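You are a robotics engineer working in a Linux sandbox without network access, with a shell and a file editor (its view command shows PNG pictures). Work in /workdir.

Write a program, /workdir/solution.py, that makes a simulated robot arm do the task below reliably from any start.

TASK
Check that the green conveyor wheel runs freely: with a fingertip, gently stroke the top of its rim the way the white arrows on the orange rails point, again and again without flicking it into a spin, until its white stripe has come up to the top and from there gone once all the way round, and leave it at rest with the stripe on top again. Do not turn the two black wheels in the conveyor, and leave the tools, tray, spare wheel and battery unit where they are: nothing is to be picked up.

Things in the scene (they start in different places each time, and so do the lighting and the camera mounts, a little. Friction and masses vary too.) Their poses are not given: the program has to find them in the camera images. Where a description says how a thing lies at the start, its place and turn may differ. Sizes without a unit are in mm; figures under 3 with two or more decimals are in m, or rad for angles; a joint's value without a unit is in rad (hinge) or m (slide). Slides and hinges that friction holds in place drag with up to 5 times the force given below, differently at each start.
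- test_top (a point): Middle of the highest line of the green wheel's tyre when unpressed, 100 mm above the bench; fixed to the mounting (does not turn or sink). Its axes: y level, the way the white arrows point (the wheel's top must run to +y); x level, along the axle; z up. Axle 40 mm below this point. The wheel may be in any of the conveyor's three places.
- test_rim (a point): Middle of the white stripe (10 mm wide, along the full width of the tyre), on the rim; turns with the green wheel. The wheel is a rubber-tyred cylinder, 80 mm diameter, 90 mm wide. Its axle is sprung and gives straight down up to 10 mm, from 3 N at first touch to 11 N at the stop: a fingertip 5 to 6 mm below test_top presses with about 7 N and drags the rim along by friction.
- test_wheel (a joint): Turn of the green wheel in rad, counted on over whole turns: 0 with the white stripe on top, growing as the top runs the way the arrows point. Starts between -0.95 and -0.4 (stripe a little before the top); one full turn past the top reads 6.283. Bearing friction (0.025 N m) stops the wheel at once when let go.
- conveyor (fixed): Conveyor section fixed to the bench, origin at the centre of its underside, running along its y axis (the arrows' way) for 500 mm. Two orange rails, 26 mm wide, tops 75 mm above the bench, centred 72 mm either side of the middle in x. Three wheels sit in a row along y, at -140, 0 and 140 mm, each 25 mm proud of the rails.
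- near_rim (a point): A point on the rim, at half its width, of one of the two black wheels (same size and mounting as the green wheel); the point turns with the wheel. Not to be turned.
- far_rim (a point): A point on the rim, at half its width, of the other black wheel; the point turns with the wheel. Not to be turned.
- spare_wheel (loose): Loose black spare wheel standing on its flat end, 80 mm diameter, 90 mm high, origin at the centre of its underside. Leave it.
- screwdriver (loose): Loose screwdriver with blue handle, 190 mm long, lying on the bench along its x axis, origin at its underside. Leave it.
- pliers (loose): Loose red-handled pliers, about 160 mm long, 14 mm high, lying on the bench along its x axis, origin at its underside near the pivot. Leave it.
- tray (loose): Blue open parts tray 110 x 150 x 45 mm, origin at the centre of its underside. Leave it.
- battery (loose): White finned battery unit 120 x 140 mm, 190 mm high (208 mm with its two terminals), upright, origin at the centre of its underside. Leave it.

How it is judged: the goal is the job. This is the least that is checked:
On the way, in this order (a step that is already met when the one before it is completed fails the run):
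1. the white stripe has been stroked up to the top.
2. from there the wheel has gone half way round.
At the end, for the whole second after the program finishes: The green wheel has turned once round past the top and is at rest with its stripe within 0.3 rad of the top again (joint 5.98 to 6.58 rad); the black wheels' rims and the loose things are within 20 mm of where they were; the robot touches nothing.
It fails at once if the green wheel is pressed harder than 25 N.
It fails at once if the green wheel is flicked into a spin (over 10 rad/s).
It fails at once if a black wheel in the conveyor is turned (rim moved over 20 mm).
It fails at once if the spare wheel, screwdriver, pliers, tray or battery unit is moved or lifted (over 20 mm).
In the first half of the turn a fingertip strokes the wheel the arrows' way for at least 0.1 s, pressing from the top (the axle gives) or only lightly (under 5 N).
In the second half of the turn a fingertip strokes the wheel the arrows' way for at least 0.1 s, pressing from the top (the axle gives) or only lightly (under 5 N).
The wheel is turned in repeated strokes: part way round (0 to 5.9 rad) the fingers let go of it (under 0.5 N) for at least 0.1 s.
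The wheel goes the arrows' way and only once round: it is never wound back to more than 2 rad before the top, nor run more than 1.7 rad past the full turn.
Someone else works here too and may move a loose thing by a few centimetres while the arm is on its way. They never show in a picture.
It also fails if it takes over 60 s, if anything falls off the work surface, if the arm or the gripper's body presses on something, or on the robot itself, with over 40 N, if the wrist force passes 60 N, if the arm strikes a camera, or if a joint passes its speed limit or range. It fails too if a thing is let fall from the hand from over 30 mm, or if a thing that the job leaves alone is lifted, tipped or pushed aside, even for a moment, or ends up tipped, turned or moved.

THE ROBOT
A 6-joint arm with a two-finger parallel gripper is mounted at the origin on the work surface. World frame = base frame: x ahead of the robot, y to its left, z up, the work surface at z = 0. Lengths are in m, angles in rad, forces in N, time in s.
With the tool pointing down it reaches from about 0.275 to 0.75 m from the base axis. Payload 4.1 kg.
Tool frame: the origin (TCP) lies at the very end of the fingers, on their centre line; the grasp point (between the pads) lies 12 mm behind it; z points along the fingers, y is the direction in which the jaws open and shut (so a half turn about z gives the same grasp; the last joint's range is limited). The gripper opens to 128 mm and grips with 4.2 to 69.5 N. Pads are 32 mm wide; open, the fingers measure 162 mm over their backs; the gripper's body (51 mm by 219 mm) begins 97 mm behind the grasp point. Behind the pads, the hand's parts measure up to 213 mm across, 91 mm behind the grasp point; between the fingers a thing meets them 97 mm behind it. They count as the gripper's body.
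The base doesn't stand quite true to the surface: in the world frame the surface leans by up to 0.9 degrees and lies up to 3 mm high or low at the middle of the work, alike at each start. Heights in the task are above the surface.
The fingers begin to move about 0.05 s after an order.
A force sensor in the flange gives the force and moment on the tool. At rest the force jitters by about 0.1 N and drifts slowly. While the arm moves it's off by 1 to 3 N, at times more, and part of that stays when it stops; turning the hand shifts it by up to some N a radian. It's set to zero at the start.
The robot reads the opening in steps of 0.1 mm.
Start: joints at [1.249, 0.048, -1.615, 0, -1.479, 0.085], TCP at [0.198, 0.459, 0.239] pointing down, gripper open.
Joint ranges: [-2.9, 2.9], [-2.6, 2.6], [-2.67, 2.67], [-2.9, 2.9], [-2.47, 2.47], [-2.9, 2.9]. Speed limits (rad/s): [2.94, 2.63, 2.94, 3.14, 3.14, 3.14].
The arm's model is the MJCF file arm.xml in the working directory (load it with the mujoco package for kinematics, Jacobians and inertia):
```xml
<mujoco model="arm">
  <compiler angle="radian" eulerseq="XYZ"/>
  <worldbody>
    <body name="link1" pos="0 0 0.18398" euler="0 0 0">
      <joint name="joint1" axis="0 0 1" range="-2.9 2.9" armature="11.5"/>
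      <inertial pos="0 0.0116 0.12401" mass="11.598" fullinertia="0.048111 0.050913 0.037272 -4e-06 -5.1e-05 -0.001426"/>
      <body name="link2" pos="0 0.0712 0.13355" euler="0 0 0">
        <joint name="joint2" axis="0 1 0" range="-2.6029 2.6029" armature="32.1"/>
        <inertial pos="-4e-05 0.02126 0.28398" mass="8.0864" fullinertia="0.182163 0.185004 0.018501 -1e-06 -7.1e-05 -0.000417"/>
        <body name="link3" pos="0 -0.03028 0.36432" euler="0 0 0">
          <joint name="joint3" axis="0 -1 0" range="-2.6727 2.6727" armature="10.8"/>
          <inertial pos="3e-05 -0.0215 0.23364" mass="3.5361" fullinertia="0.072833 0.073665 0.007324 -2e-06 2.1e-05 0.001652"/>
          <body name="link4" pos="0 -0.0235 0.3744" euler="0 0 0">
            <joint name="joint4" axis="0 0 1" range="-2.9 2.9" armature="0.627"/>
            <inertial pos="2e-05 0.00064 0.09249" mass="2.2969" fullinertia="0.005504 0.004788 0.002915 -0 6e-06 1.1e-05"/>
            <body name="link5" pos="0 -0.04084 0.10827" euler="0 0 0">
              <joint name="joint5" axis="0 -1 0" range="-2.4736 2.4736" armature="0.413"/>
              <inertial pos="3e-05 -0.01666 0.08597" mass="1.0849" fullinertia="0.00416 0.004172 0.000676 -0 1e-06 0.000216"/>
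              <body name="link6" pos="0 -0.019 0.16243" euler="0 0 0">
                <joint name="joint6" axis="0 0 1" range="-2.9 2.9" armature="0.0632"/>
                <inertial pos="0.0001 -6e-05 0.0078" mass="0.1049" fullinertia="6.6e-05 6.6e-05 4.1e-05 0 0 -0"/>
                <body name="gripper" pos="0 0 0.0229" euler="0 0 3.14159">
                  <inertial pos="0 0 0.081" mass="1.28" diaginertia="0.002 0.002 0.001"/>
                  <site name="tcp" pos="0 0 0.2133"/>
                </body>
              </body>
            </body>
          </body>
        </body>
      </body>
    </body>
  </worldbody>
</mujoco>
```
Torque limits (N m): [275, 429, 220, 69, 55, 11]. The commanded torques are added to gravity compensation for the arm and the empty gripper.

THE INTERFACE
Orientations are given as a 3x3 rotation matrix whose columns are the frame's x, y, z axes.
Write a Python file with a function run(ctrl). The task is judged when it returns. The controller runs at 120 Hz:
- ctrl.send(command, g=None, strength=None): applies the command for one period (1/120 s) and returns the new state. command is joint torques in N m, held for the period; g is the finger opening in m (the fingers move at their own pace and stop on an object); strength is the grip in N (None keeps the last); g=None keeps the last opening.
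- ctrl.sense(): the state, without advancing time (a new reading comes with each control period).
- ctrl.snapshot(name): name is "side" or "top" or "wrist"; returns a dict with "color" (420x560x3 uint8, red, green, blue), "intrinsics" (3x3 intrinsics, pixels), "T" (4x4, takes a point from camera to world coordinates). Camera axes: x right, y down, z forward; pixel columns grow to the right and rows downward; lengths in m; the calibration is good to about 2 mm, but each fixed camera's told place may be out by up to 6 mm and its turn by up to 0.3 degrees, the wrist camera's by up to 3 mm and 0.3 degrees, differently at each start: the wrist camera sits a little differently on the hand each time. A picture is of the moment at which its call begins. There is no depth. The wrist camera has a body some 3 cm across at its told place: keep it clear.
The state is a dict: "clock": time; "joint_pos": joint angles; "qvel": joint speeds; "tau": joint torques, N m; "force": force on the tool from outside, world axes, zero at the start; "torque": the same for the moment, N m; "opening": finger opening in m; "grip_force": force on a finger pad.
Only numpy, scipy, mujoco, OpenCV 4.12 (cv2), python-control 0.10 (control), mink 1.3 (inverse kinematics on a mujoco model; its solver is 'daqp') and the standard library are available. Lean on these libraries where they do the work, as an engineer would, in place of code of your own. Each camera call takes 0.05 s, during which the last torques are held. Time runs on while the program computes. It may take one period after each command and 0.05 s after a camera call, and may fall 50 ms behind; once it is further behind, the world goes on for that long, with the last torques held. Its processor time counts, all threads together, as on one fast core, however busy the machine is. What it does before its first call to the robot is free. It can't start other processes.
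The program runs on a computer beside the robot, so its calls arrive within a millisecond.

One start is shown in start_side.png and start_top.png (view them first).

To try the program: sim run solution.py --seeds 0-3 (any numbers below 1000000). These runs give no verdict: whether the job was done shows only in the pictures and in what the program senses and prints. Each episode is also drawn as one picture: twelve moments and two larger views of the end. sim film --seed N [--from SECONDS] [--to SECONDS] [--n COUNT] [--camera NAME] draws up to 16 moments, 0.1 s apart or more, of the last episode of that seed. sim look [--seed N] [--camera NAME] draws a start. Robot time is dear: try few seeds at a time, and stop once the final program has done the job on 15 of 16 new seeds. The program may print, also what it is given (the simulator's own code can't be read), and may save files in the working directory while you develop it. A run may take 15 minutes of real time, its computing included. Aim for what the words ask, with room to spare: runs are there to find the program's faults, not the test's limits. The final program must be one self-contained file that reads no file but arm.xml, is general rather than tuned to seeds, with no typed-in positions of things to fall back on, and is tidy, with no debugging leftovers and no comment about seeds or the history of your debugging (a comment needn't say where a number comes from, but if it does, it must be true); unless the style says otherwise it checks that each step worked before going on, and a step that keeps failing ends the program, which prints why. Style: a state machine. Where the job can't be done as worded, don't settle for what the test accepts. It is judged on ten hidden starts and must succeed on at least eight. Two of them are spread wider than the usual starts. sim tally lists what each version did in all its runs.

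View /workdir/start_side.png

View /workdir/start_top.png

```bash
cd /workdir; ls -la; cat arm.xml; sim --help; nproc
```

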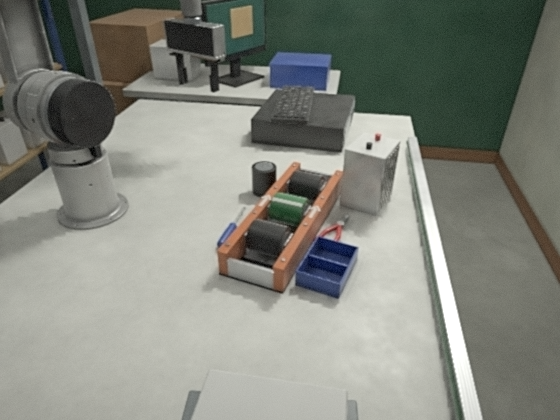

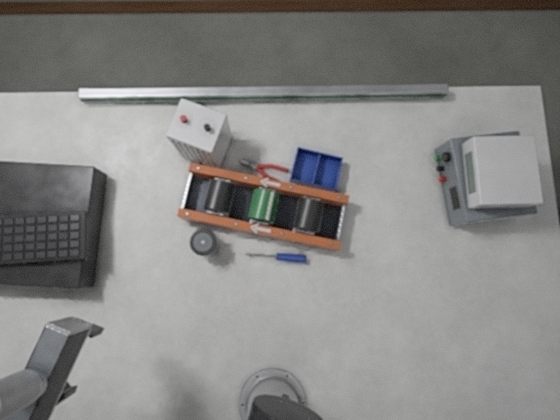

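```text
total 620
drwxr-xr-x  3 agent agent   4096 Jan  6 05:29 .
drwxr-xr-x 23 root  root    4096 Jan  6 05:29 ..
-rw-r--r--  1 agent agent   2093 Jan  1  1970 arm.xml
drwxr-xr-x  2 agent agent   4096 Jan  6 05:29 pics
-rw-r--r--  1 agent agent 317582 Jan  1  1970 start_side.png
-rw-r--r--  1 agent agent 296555 Jan  1  1970 start_top.png
<mujoco model="arm">
  <compiler angle="radian" eulerseq="XYZ"/>
  <worldbody>
    <body name="link1" pos="0 0 0.18398" euler="0 0 0">
      <joint name="joint1" axis="0 0 1" range="-2.9 2.9" armature="11.5"/>
      <inertial pos="0 0.0116 0.12401" mass="11.598" fullinertia="0.048111 0.050913 0.037272 -4e-06 -5.1e-05 -0.001426"/>
      <body name="link2" pos="0 0.0712 0.13355" euler="0 0 0">
        <joint name="joint2" axis="0 1 0" range="-2.6029 2.6029" armature="32.1"/>
        <inertial pos="-4e-05 0.02126 0.28398" mass="8.0864" fullinertia="0.182163 0.185004 0.018501 -1e-06 -7.1e-05 -0.000417"/>
        <body name="link3" pos="0 -0.03028 0.36432" euler="0 0 0">
          <joint name="joint3" axis="0 -1 0" range="-2.6727 2.6727" armature="10.8"/>
          <inertial pos="3e-05 -0.0215 0.23364" mass="3.5361" fullinertia="0.072833 0.073665 0.007324 -2e-06 2.1e-05 0.001652"/>
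          <body name="link4" pos="0 -0.0235 0.3744" euler="0 0 0">
            <joint name="joint4" axis="0 0 1" range="-2.9 2.9" armature="0.627"/>
            <inertial pos="2e-05 0.00064 0.09249" mass="2.2969" fullinertia="0.005504 0.004788 0.002915 -0 6e-06 1.1e-05"/>
            <body name="link5" pos="0 -0.04084 0.10827" euler="0 0 0">
              <joint name="joint5" axis="0 -1 0" range="-2.4736 2.4736" armature="0.413"/>
              <inertial pos="3e-05 -0.01666 0.08597" mass="1.0849" fullinertia="0.00416 0.004172 0.000676 -0 1e-06 0.000216"/>
              <body name="link6" pos="0 -0.019 0.16243" euler="0 0 0">
                <joint name="joint6" axis="0 0 1" range="-2.9 2.9" armature="0.0632"/>
                <inertial pos="0.0001 -6e-05 0.0078" mass="0.1049" fullinertia="6.6e-05 6.6e-05 4.1e-05 0 0 -0"/>
                <body name="gripper" pos="0 0 0.0229" euler="0 0 3.14159">
                  <inertial pos="0 0 0.081" mass="1.28" diaginertia="0.002 0.002 0.001"/>
                  <site name="tcp" pos="0 0 0.2133"/>
                </body>
              </body>
            </body>
          </body>
        </body>
      </body>
    </body>
  </worldbody>
</mujoco>usage: sim [-h] {run,look,film,tally} ...

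positional arguments:
  {run,look,film,tally}

options:
  -h, --help            show this help message and exit
4
```

```bash
cd /workdir; sim run -h; sim look -h; sim film -h; for s in 1 2 3 4 5 6; do sim look --seed $s --camera top; done; ls pics
```

```text
usage: sim run [-h] [--seeds SEEDS] [--film] program

positional arguments:
  program

options:
  -h, --help     show this help message and exit
  --seeds SEEDS
  --film
usage: sim look [-h] [--seed SEED] [--camera CAMERA]

options:
  -h, --help       show this help message and exit
  --seed SEED
  --camera CAMERA
usage: sim film [-h] [--seed SEED] [--from START] [--to STOP] [--n N]
                [--camera CAMERA]

options:
  -h, --help       show this help message and exit
  --seed SEED
  --from START
  --to STOP
  --n N
  --camera CAMERA
picture: /workdir/pics/look_1.png
picture: /workdir/pics/look_2.png
picture: /workdir/pics/look_3.png
picture: /workdir/pics/look_4.png
picture: /workdir/pics/look_5.png
picture: /workdir/pics/look_6.png
look_1.png
look_2.png
look_3.png
look_4.png
look_5.png
look_6.png
```

```bash
cd /workdir; for s in 7 8 9 10 11 12; do sim look --seed $s --camera top; done; python3 -c "
import cv2,numpy as np
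im=[cv2.imread(f'pics/look_{i}.png') for i in range(1,13)]
print(im[0].shape)
cv2.imwrite('m.png',np.vstack([np.hstack(im[i:i+3]) for i in range(0,12,3)]))"
```

View /workdir/m.png

```text
picture: /workdir/pics/look_7.png
picture: /workdir/pics/look_8.png
picture: /workdir/pics/look_9.png
picture: /workdir/pics/look_10.png
picture: /workdir/pics/look_11.png
picture: /workdir/pics/look_12.png
(420, 560, 3)
```

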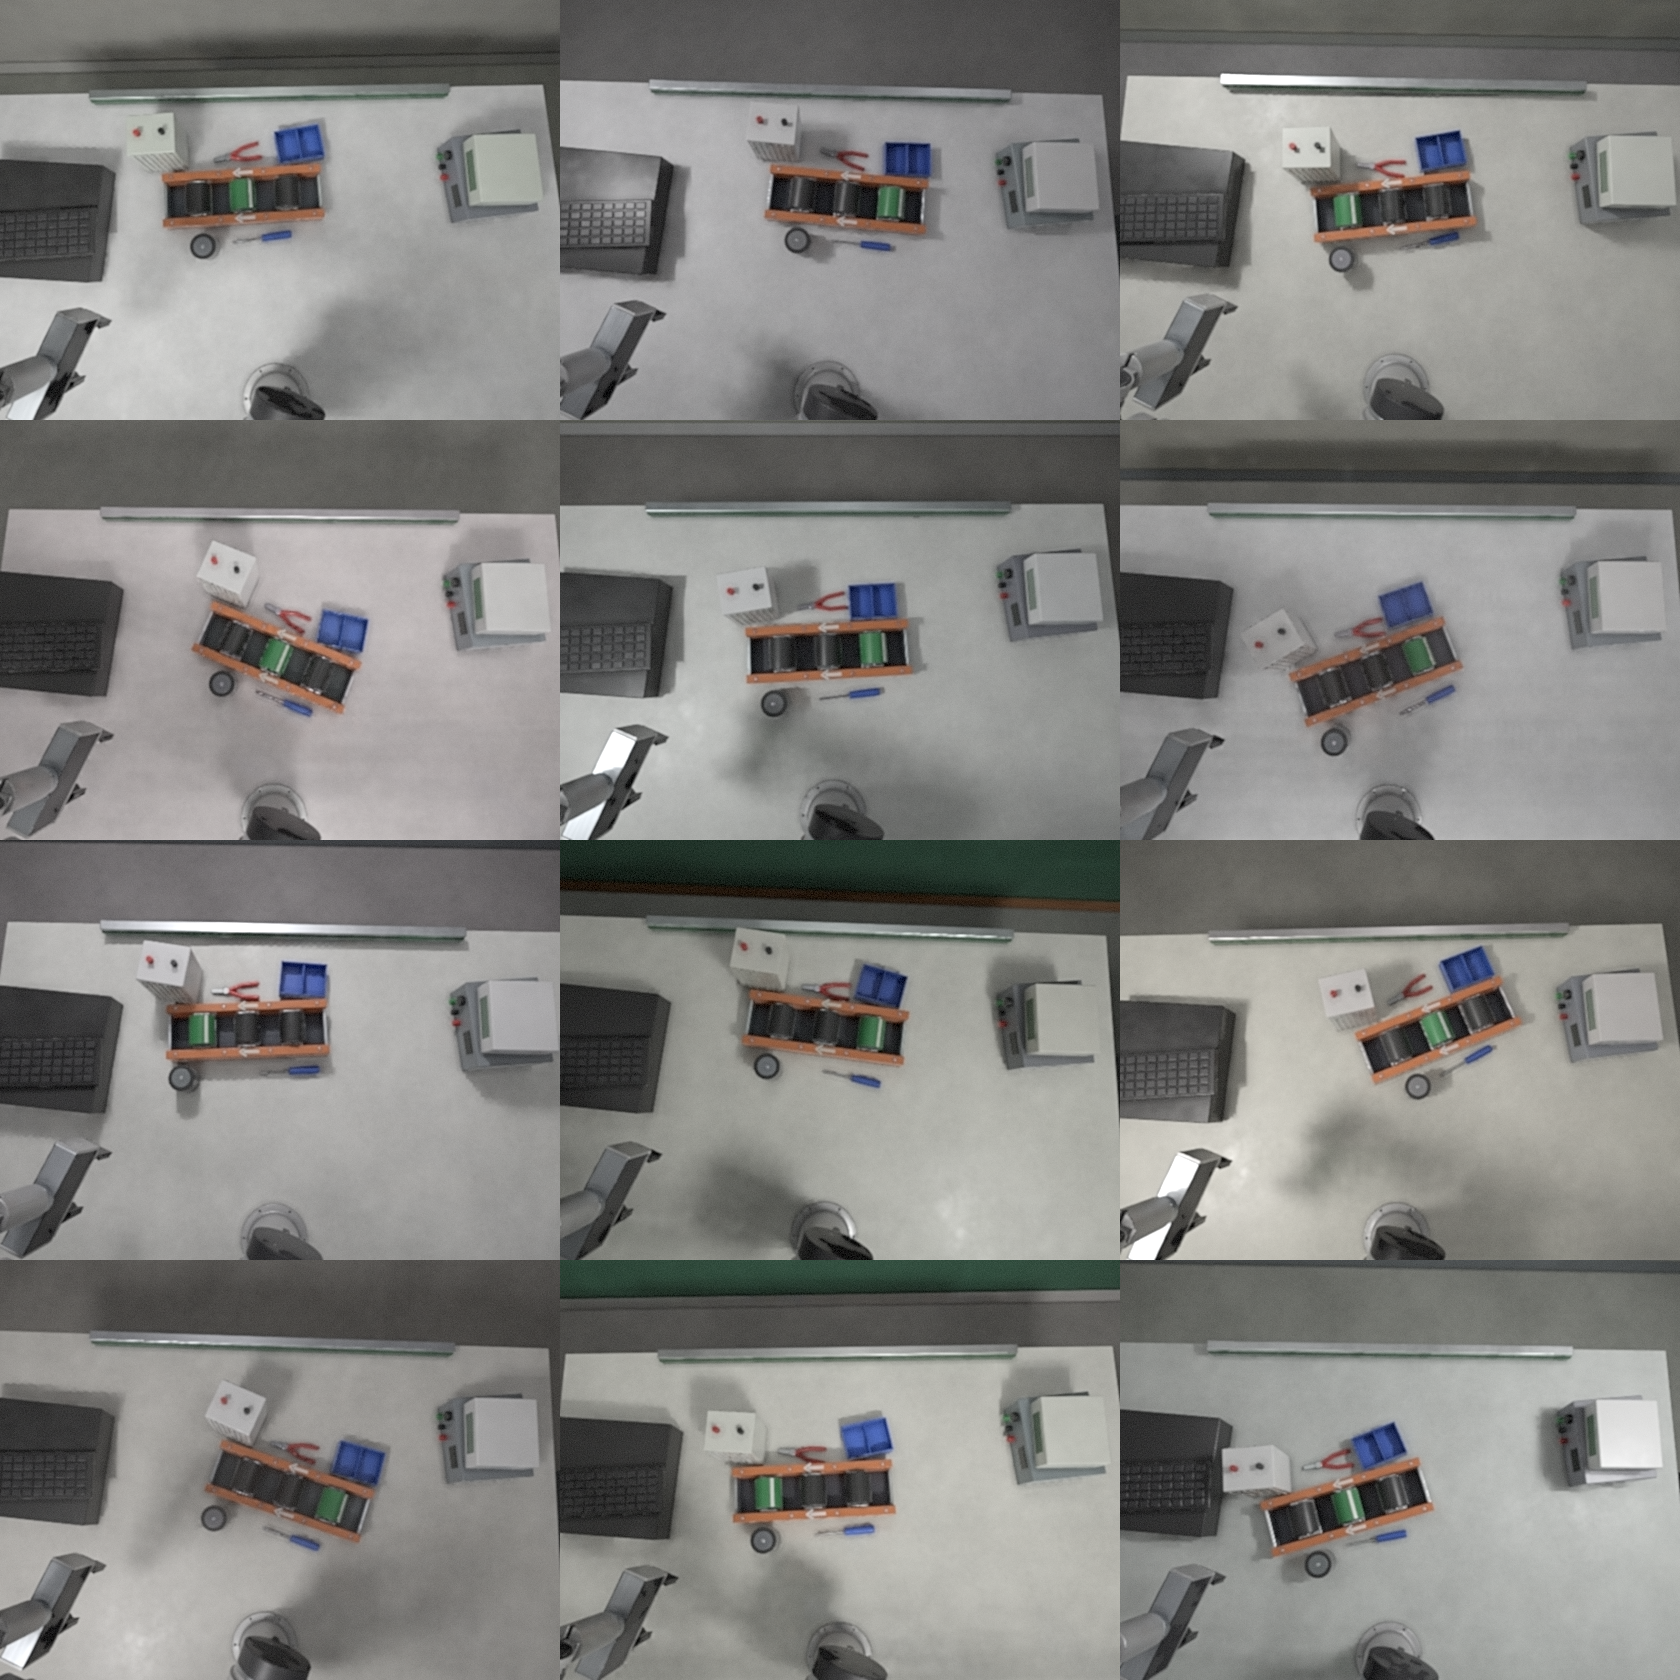

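```bash
cd /workdir; mkdir -p d; cat > ex1.py <<'E'
import numpy as np, mujoco, cv2, pickle, time
from scipy.spatial.transform import Rotation as Ro
np.set_printoptions(precision=4,suppress=True)
def run(ctrl):
    m=mujoco.MjModel.from_xml_path('arm.xml'); m.opt.gravity[:]=0; d=mujoco.MjData(m); k=mujoco.MjData(m)
    def fk(q):
        k.qpos[:]=q; mujoco.mj_kinematics(m,k); mujoco.mj_comPos(m,k); return k.site_xpos[0].copy(),k.site_xmat[0].reshape(3,3).copy()
    def ik(p,R,q):
        q=q.copy();J=np.zeros((6,6))
        for _ in range(30):
            a,B=fk(q); e=np.r_[p-a,Ro.from_matrix(R@B.T).as_rotvec()]
            if np.abs(e).max()<1e-6:break
            mujoco.mj_jacSite(m,k,J[:3],J[3:],0); dq=np.linalg.solve(J,e); q+=dq/max(1,np.abs(dq).max()/.3)
        return q
    S={'s':ctrl.sense(),'I':np.zeros(6)}; log=[];pics={}
    def step(q,v,a,g=0):
        s=S['s']; e=q-s['joint_pos']; S['I']+=e/120
        d.qpos[:]=s['joint_pos'];d.qvel[:]=s['qvel'];d.qacc[:]=a+900*e+55*(v-s['qvel'])+4000*S['I']
        mujoco.mj_inverse(m,d); t=d.qfrc_inverse.copy()
        S['s']=ctrl.send(t,g=g); log.append(np.r_[s['clock'],q,s['joint_pos'],s['qvel'],t,s['force'],s['tau']])
    def move(q0,q1,T):
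        n=int(T*120)
        for i in range(1,n+1):
            u=i/n; step(q0+(q1-q0)*(10*u**3-15*u**4+6*u**5),(q1-q0)*(30*u**2-60*u**3+30*u**4)/T,(q1-q0)*(60*u-180*u**2+120*u**3)/T**2)
        for i in range(40): step(q1,0*q1,0*q1)
    def snap(n,c):
        x=ctrl.snapshot(c); x['q']=S['s']['joint_pos']; pics[n]=x; S['s']=ctrl.sense(); return x
    q=np.array(S['s']['joint_pos']); p,R=fk(q); print(p,R,S['s'])
    for c in('top','side','wrist'):
        x=snap(c,c); print(c,x['T'],x['intrinsics'])
    Th=np.eye(4);Th[:3,:3]=R;Th[:3,3]=p; print(np.linalg.inv(Th)@x['T'])
    x=pics['top']; h=cv2.cvtColor(x['color'],cv2.COLOR_RGB2HSV)
    g=cv2.inRange(h,(45,80,60),(80,255,255)); g[:130]=0; g[:,400:]=0
    v,u=np.nonzero(g); r=x['T'][:3,:3]@np.linalg.inv(x['intrinsics'])@[np.median(u),np.median(v),1]; o=x['T'][:3,3]; w=o+r*(0.09-o[2])/r[2]; print(w)
    q1=q.copy(); q1=ik(p+[0,0,.06],R,q); move(q,q1,.6); q=q1
    sg=np.sign(R[0,0]+R[1,0]*0+1e-9)
    for j,sg in enumerate((1,-1)):
        Rd=np.diag([sg,-sg,-1.]); q0=np.array([0,0.3,-1.5,0,-1.3,0.]); 
        qq=ik(np.r_[w[:2],.3],Rd,q0); print(sg,qq)
    sg=1 if abs(ik(np.r_[w[:2],.3],np.diag([1,-1,-1.]),q0)[5])<1.6 else -1
    Rd=np.diag([sg,-sg,-1.])
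    for j,z in enumerate((.3,.2,.13)):
        q1=ik(np.r_[w[:2],z],Rd,q0); move(q,q1,2 if j==0 else .8); q=q1; snap(f'w{j}','wrist'); print(fk(S['s']['joint_pos'])[0],S['s']['force'],S['s']['opening'])
    snap('s2','side');snap('t2','top')
    pickle.dump((pics,np.array(log)),open('d/ex1.pk','wb'))
E
sim run ex1.py --seeds 7; python3 -c "
import pickle,cv2,numpy as np
np.set_printoptions(precision=4,suppress=True,linewidth=200)
p,L=pickle.load(open('d/ex1.pk','rb'))
im=[p[k]['color'][...,::-1] for k in ['wrist','w0','w1','w2','s2','t2']]
cv2.imwrite('m.png',np.vstack([np.hstack(im[:3]),np.hstack(im[3:])]))
for r in L[::20]: print(round(r[0],2),(r[1:7]-r[7:13])*1e3,r[19:25].round(1),r[25:28].round(1))
"
```

View /workdir/m.png

```text
seed 7: ran (7.23 s)
  peaks (forces smoothed over 0.04 s; joint_speed as a share of its limit): {'wrist_N': 1.29, 'joint_speed': 0.26}
  printed:
    [0.1977 0.4587 0.2378] [[ 0.3957  0.9184 -0.0005]
     [ 0.9184 -0.3957 -0.0014]
     [-0.0015  0.0001 -1.    ]] {'clock': 0.0, 'joint_pos': array([ 1.2489,  0.0486, -1.6156,  0.0001, -1.4789,  0.0849]), 'qvel': array([-0.0003,  0.0001,  0.    ,  0.0001,  0.0007, -0.0005]), 'tau': array([  0.1514, -32.4842,  30.2567,  -1.3029,  -0.0083,  -0.0762]), 'force': array([0., 0., 0.]), 'torque': array([ 0.0101, -0.0035, -0.0093]), 'grip_force': 0.0, 'opening': 0.128466}
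    top [[ 0.0296 -0.9863  0.1623  0.3713]
     [-0.9995 -0.0283  0.0104  0.0054]
     [-0.0056 -0.1626 -0.9867  1.2215]
     [ 0.      0.      0.      1.    ]] [[381.414    0.     272.2139]
     [  0.     381.414  209.6611]
     [  0.       0.       1.    ]]
    side [[ 0.9856  0.0748 -0.1518  0.7195]
     [ 0.1677 -0.5523  0.8166 -0.9467]
     [-0.0227 -0.8303 -0.5569  0.7284]
     [ 0.      0.      0.      1.    ]] [[426.6863   0.     282.2069]
     [  0.     426.6863 204.3464]
     [  0.       0.       1.    ]]
    wrist [[ 0.9183 -0.3869 -0.084   0.2031]
     [-0.3959 -0.8972 -0.1958  0.5278]
     [ 0.0004  0.2131 -0.977   0.431 ]
     [ 0.      0.      0.      1.    ]] [[324.8319   0.     277.5313]
     [  0.     324.8319 215.0702]
     [  0.       0.       1.    ]]
    [[-0.0002 -0.9774 -0.2116  0.0654]
     [ 1.     -0.0003  0.0003 -0.0224]
     [-0.0003 -0.2116  0.9774 -0.1933]
     [ 0.      0.      0.      1.    ]]
    [0.6129 0.2474 0.09  ]
    1 [ 0.4479  0.521  -0.9144 -0.     -1.7061  0.4479]
    -1 [ 0.4479  0.521  -0.9144 -0.     -1.7061 -2.6937]
    [0.6129 0.2474 0.3   ] [-0.3471 -2.915  -0.1588] 0.000488
    [0.6129 0.2474 0.2   ] [-0.5029 -3.4922  0.3597] 0.000488
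    [0.6129 0.2475 0.1299] [-0.238  -2.7169  0.0745] 0.000488
seed 7 drawn, picture: /workdir/pics/film_1_7.png
1 run
0.15 [-0.0034  0.004   0.002  -0.0084 -0.0016 -0.0051] [ 0.2  0.3  4.2 -0.  -0.1 -0. ] [-0.1 -0.  -0.2]
0.32 [-0.005  -0.0846  0.1221 -0.0141 -0.9755 -0.0028] [-0.4 -7.8 22.3 -0.2 -1.4  0. ] [ 0.5 -0.3 -1.5]
0.48 [-0.0017 -0.021  -0.0199 -0.0021 -0.4335 -0.0043] [ 0.6 -0.5 -6.8  0.  -0.4  0. ] [-0.5  0.6  0.5]
0.65 [-0.0015 -0.0258  0.0513  0.0042 -0.1336 -0.0027] [  0.1   0.  -19.1   0.1   0.2  -0. ] [-0.4 -0.1  0.6]
0.82 [-0.0012 -0.032   0.0034 -0.007   0.0054  0.0055] [-0.4 -3.8  1.8 -0.1 -0.6  0. ] [-0.1  0.7 -0. ]
0.98 [-0.0074  0.0089 -0.0468 -0.0115  0.056   0.0052] [-0.5 -4.4  1.7 -0.1 -0.6 -0. ] [-0.   0.8 -0.2]
1.15 [-0.1494  0.1519  0.0028 -0.0165  0.0049  0.1879] [-9.  15.1  4.9 -0.2 -0.6  0. ] [-0.2  1.2 -0.4]
1.32 [-0.1464  0.1575  0.0529 -0.0245 -0.0179  2.4227] [-16.1  24.4  10.4  -0.3  -0.6   0.2] [-0.6 -0.4  0.2]
1.48 [-0.0627  0.0732  0.0229 -0.0281 -0.0129  1.1559] [-19.2  27.   11.6  -0.4  -0.6   0.2] [-1.   0.5  0.3]
1.65 [-0.042   0.0223  0.0344 -0.037  -0.0285  0.4745] [-17.9  26.9  11.3  -0.4  -0.6   0.2] [-3.1  0.2  0.3]
1.82 [-0.0359  0.0015  0.032  -0.0388 -0.0158  0.2322] [-15.2  19.6   8.7  -0.4  -0.7   0.2] [-0.6 -1.6  1.3]
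1.98 [-0.0373 -0.004   0.0326 -0.0444 -0.0274  0.1231] [-9.4 11.6  4.8 -0.4 -0.8  0.2] [ 2.  -0.6 -1.4]
2.15 [-0.0104  0.0091  0.0139 -0.0517 -0.0066  0.0386] [-2.8 -0.5  1.3 -0.3 -0.8  0.2] [ 1.1 -1.2 -2.7]
2.32 [ 0.002  -0.0029 -0.0027 -0.0433  0.0024 -0.0089] [ 4.2 -9.8 -2.5 -0.2 -0.7  0.2] [-0.5 -0.3 -0.9]
2.48 [ 0.0131  0.0056 -0.0093 -0.0445  0.0064 -0.064 ] [ 10.4 -14.5  -5.7  -0.   -0.7   0.2] [ 2.4 -1.8  0.5]
2.65 [ 0.0427  0.0131 -0.0349 -0.0555  0.0227 -0.1237] [ 12.8 -17.4  -6.6  -0.   -0.6   0.2] [ 0.3 -3.4  0.3]
2.82 [ 0.0203 -0.0069 -0.026  -0.0526  0.0257 -0.1239] [ 10.8 -13.6  -6.   -0.   -0.6   0.2] [ 0.7 -3.6 -0.7]
2.98 [ 0.0338 -0.0098 -0.0252 -0.0646  0.0126 -0.1181] [ 3.9 -3.8 -1.5 -0.2 -0.6  0.2] [-0.5 -3.2  0.3]
3.15 [ 0.0588 -0.0035 -0.0389 -0.0698  0.0083 -0.1019] [-3.2  5.4  1.8 -0.4 -0.5  0.2] [-0.4 -2.8 -0.3]
3.32 [ 0.0628 -0.0316 -0.0243 -0.0756  0.0091 -0.1049] [-2.   3.8  1.2 -0.4 -0.6  0.2] [-0.5 -2.7 -0.1]
3.53 [ 0.0593 -0.0646 -0.3612 -0.0694  1.2085 -0.1   ] [ -2.   -1.  -21.3  -0.3   1.4   0.2] [-0.4 -2.6  1.5]
3.7 [ 0.0614 -0.2057 -0.1873 -0.0641  1.5489 -0.0993] [ -1.2  -6.8 -22.1  -0.3   1.3   0.2] [ 0.2 -3.7  0.7]
3.87 [ 0.065  -0.0772 -0.0575 -0.0685  0.632  -0.0918] [-0.2 -3.7 -1.  -0.5  0.6  0.2] [-0.7 -2.6  0.4]
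4.03 [ 0.059  -0.0236 -0.0371 -0.0812  0.2365 -0.0951] [ 0.2 -6.1 19.8 -0.6 -0.   0.2] [ 1.1 -2.2 -1.4]
4.2 [ 0.062   0.0001 -0.0659 -0.0767 -0.0041 -0.0942] [ 0.6 -5.3 11.6 -0.6  0.1  0.1] [-0.6 -3.8 -0.3]
4.37 [ 0.0604  0.0139  0.0592 -0.0761 -0.1013 -0.1029] [ 0.9 -2.5 -1.7 -0.6  0.6  0.1] [-0.4 -3.5  0.4]
4.53 [ 0.0587  0.0128  0.0729 -0.0709 -0.0991 -0.0986] [ 2.  -2.9 -1.  -0.6  0.5  0.1] [-0.6 -3.4  0.3]
4.75 [ 0.0599  0.22   -0.0239 -0.062   0.0096 -0.095 ] [  2.   16.5 -12.6  -0.5   1.    0.1] [-0.5 -3.1  1.1]
4.92 [ 0.0556  0.1118  0.0333 -0.0679  0.0542 -0.0964] [  2.7  11.  -10.9  -0.6   1.    0.1] [-0.6 -3.8  1.1]
5.08 [ 0.0268  0.0285  0.0291 -0.0762  0.057  -0.098 ] [ 2.9  0.3  1.4 -0.7  0.5  0.1] [-0.3 -1.9  0.8]
5.25 [ 0.0148  0.0038 -0.0101 -0.0771  0.01   -0.0984] [ 3.1 -5.6  9.5 -0.8  0.1  0.1] [ 0.2 -3.6 -0.1]
5.42 [ 0.0036  0.0362 -0.0369 -0.0745 -0.0256 -0.0986] [ 3.3  4.7  0.6 -0.7  0.4  0.1] [-0.1 -2.7 -0.1]
5.58 [ 0.0057 -0.0129  0.023  -0.0676 -0.0797 -0.0999] [ 3.1  3.2 -1.9 -0.8  0.6  0.1] [-0.2 -2.6 -0.1]
5.75 [-0.0024 -0.0183  0.0266 -0.0715 -0.0794 -0.1041] [ 2.4  3.5 -1.6 -0.8  0.5  0.1] [-0.  -2.7  0.2]
```

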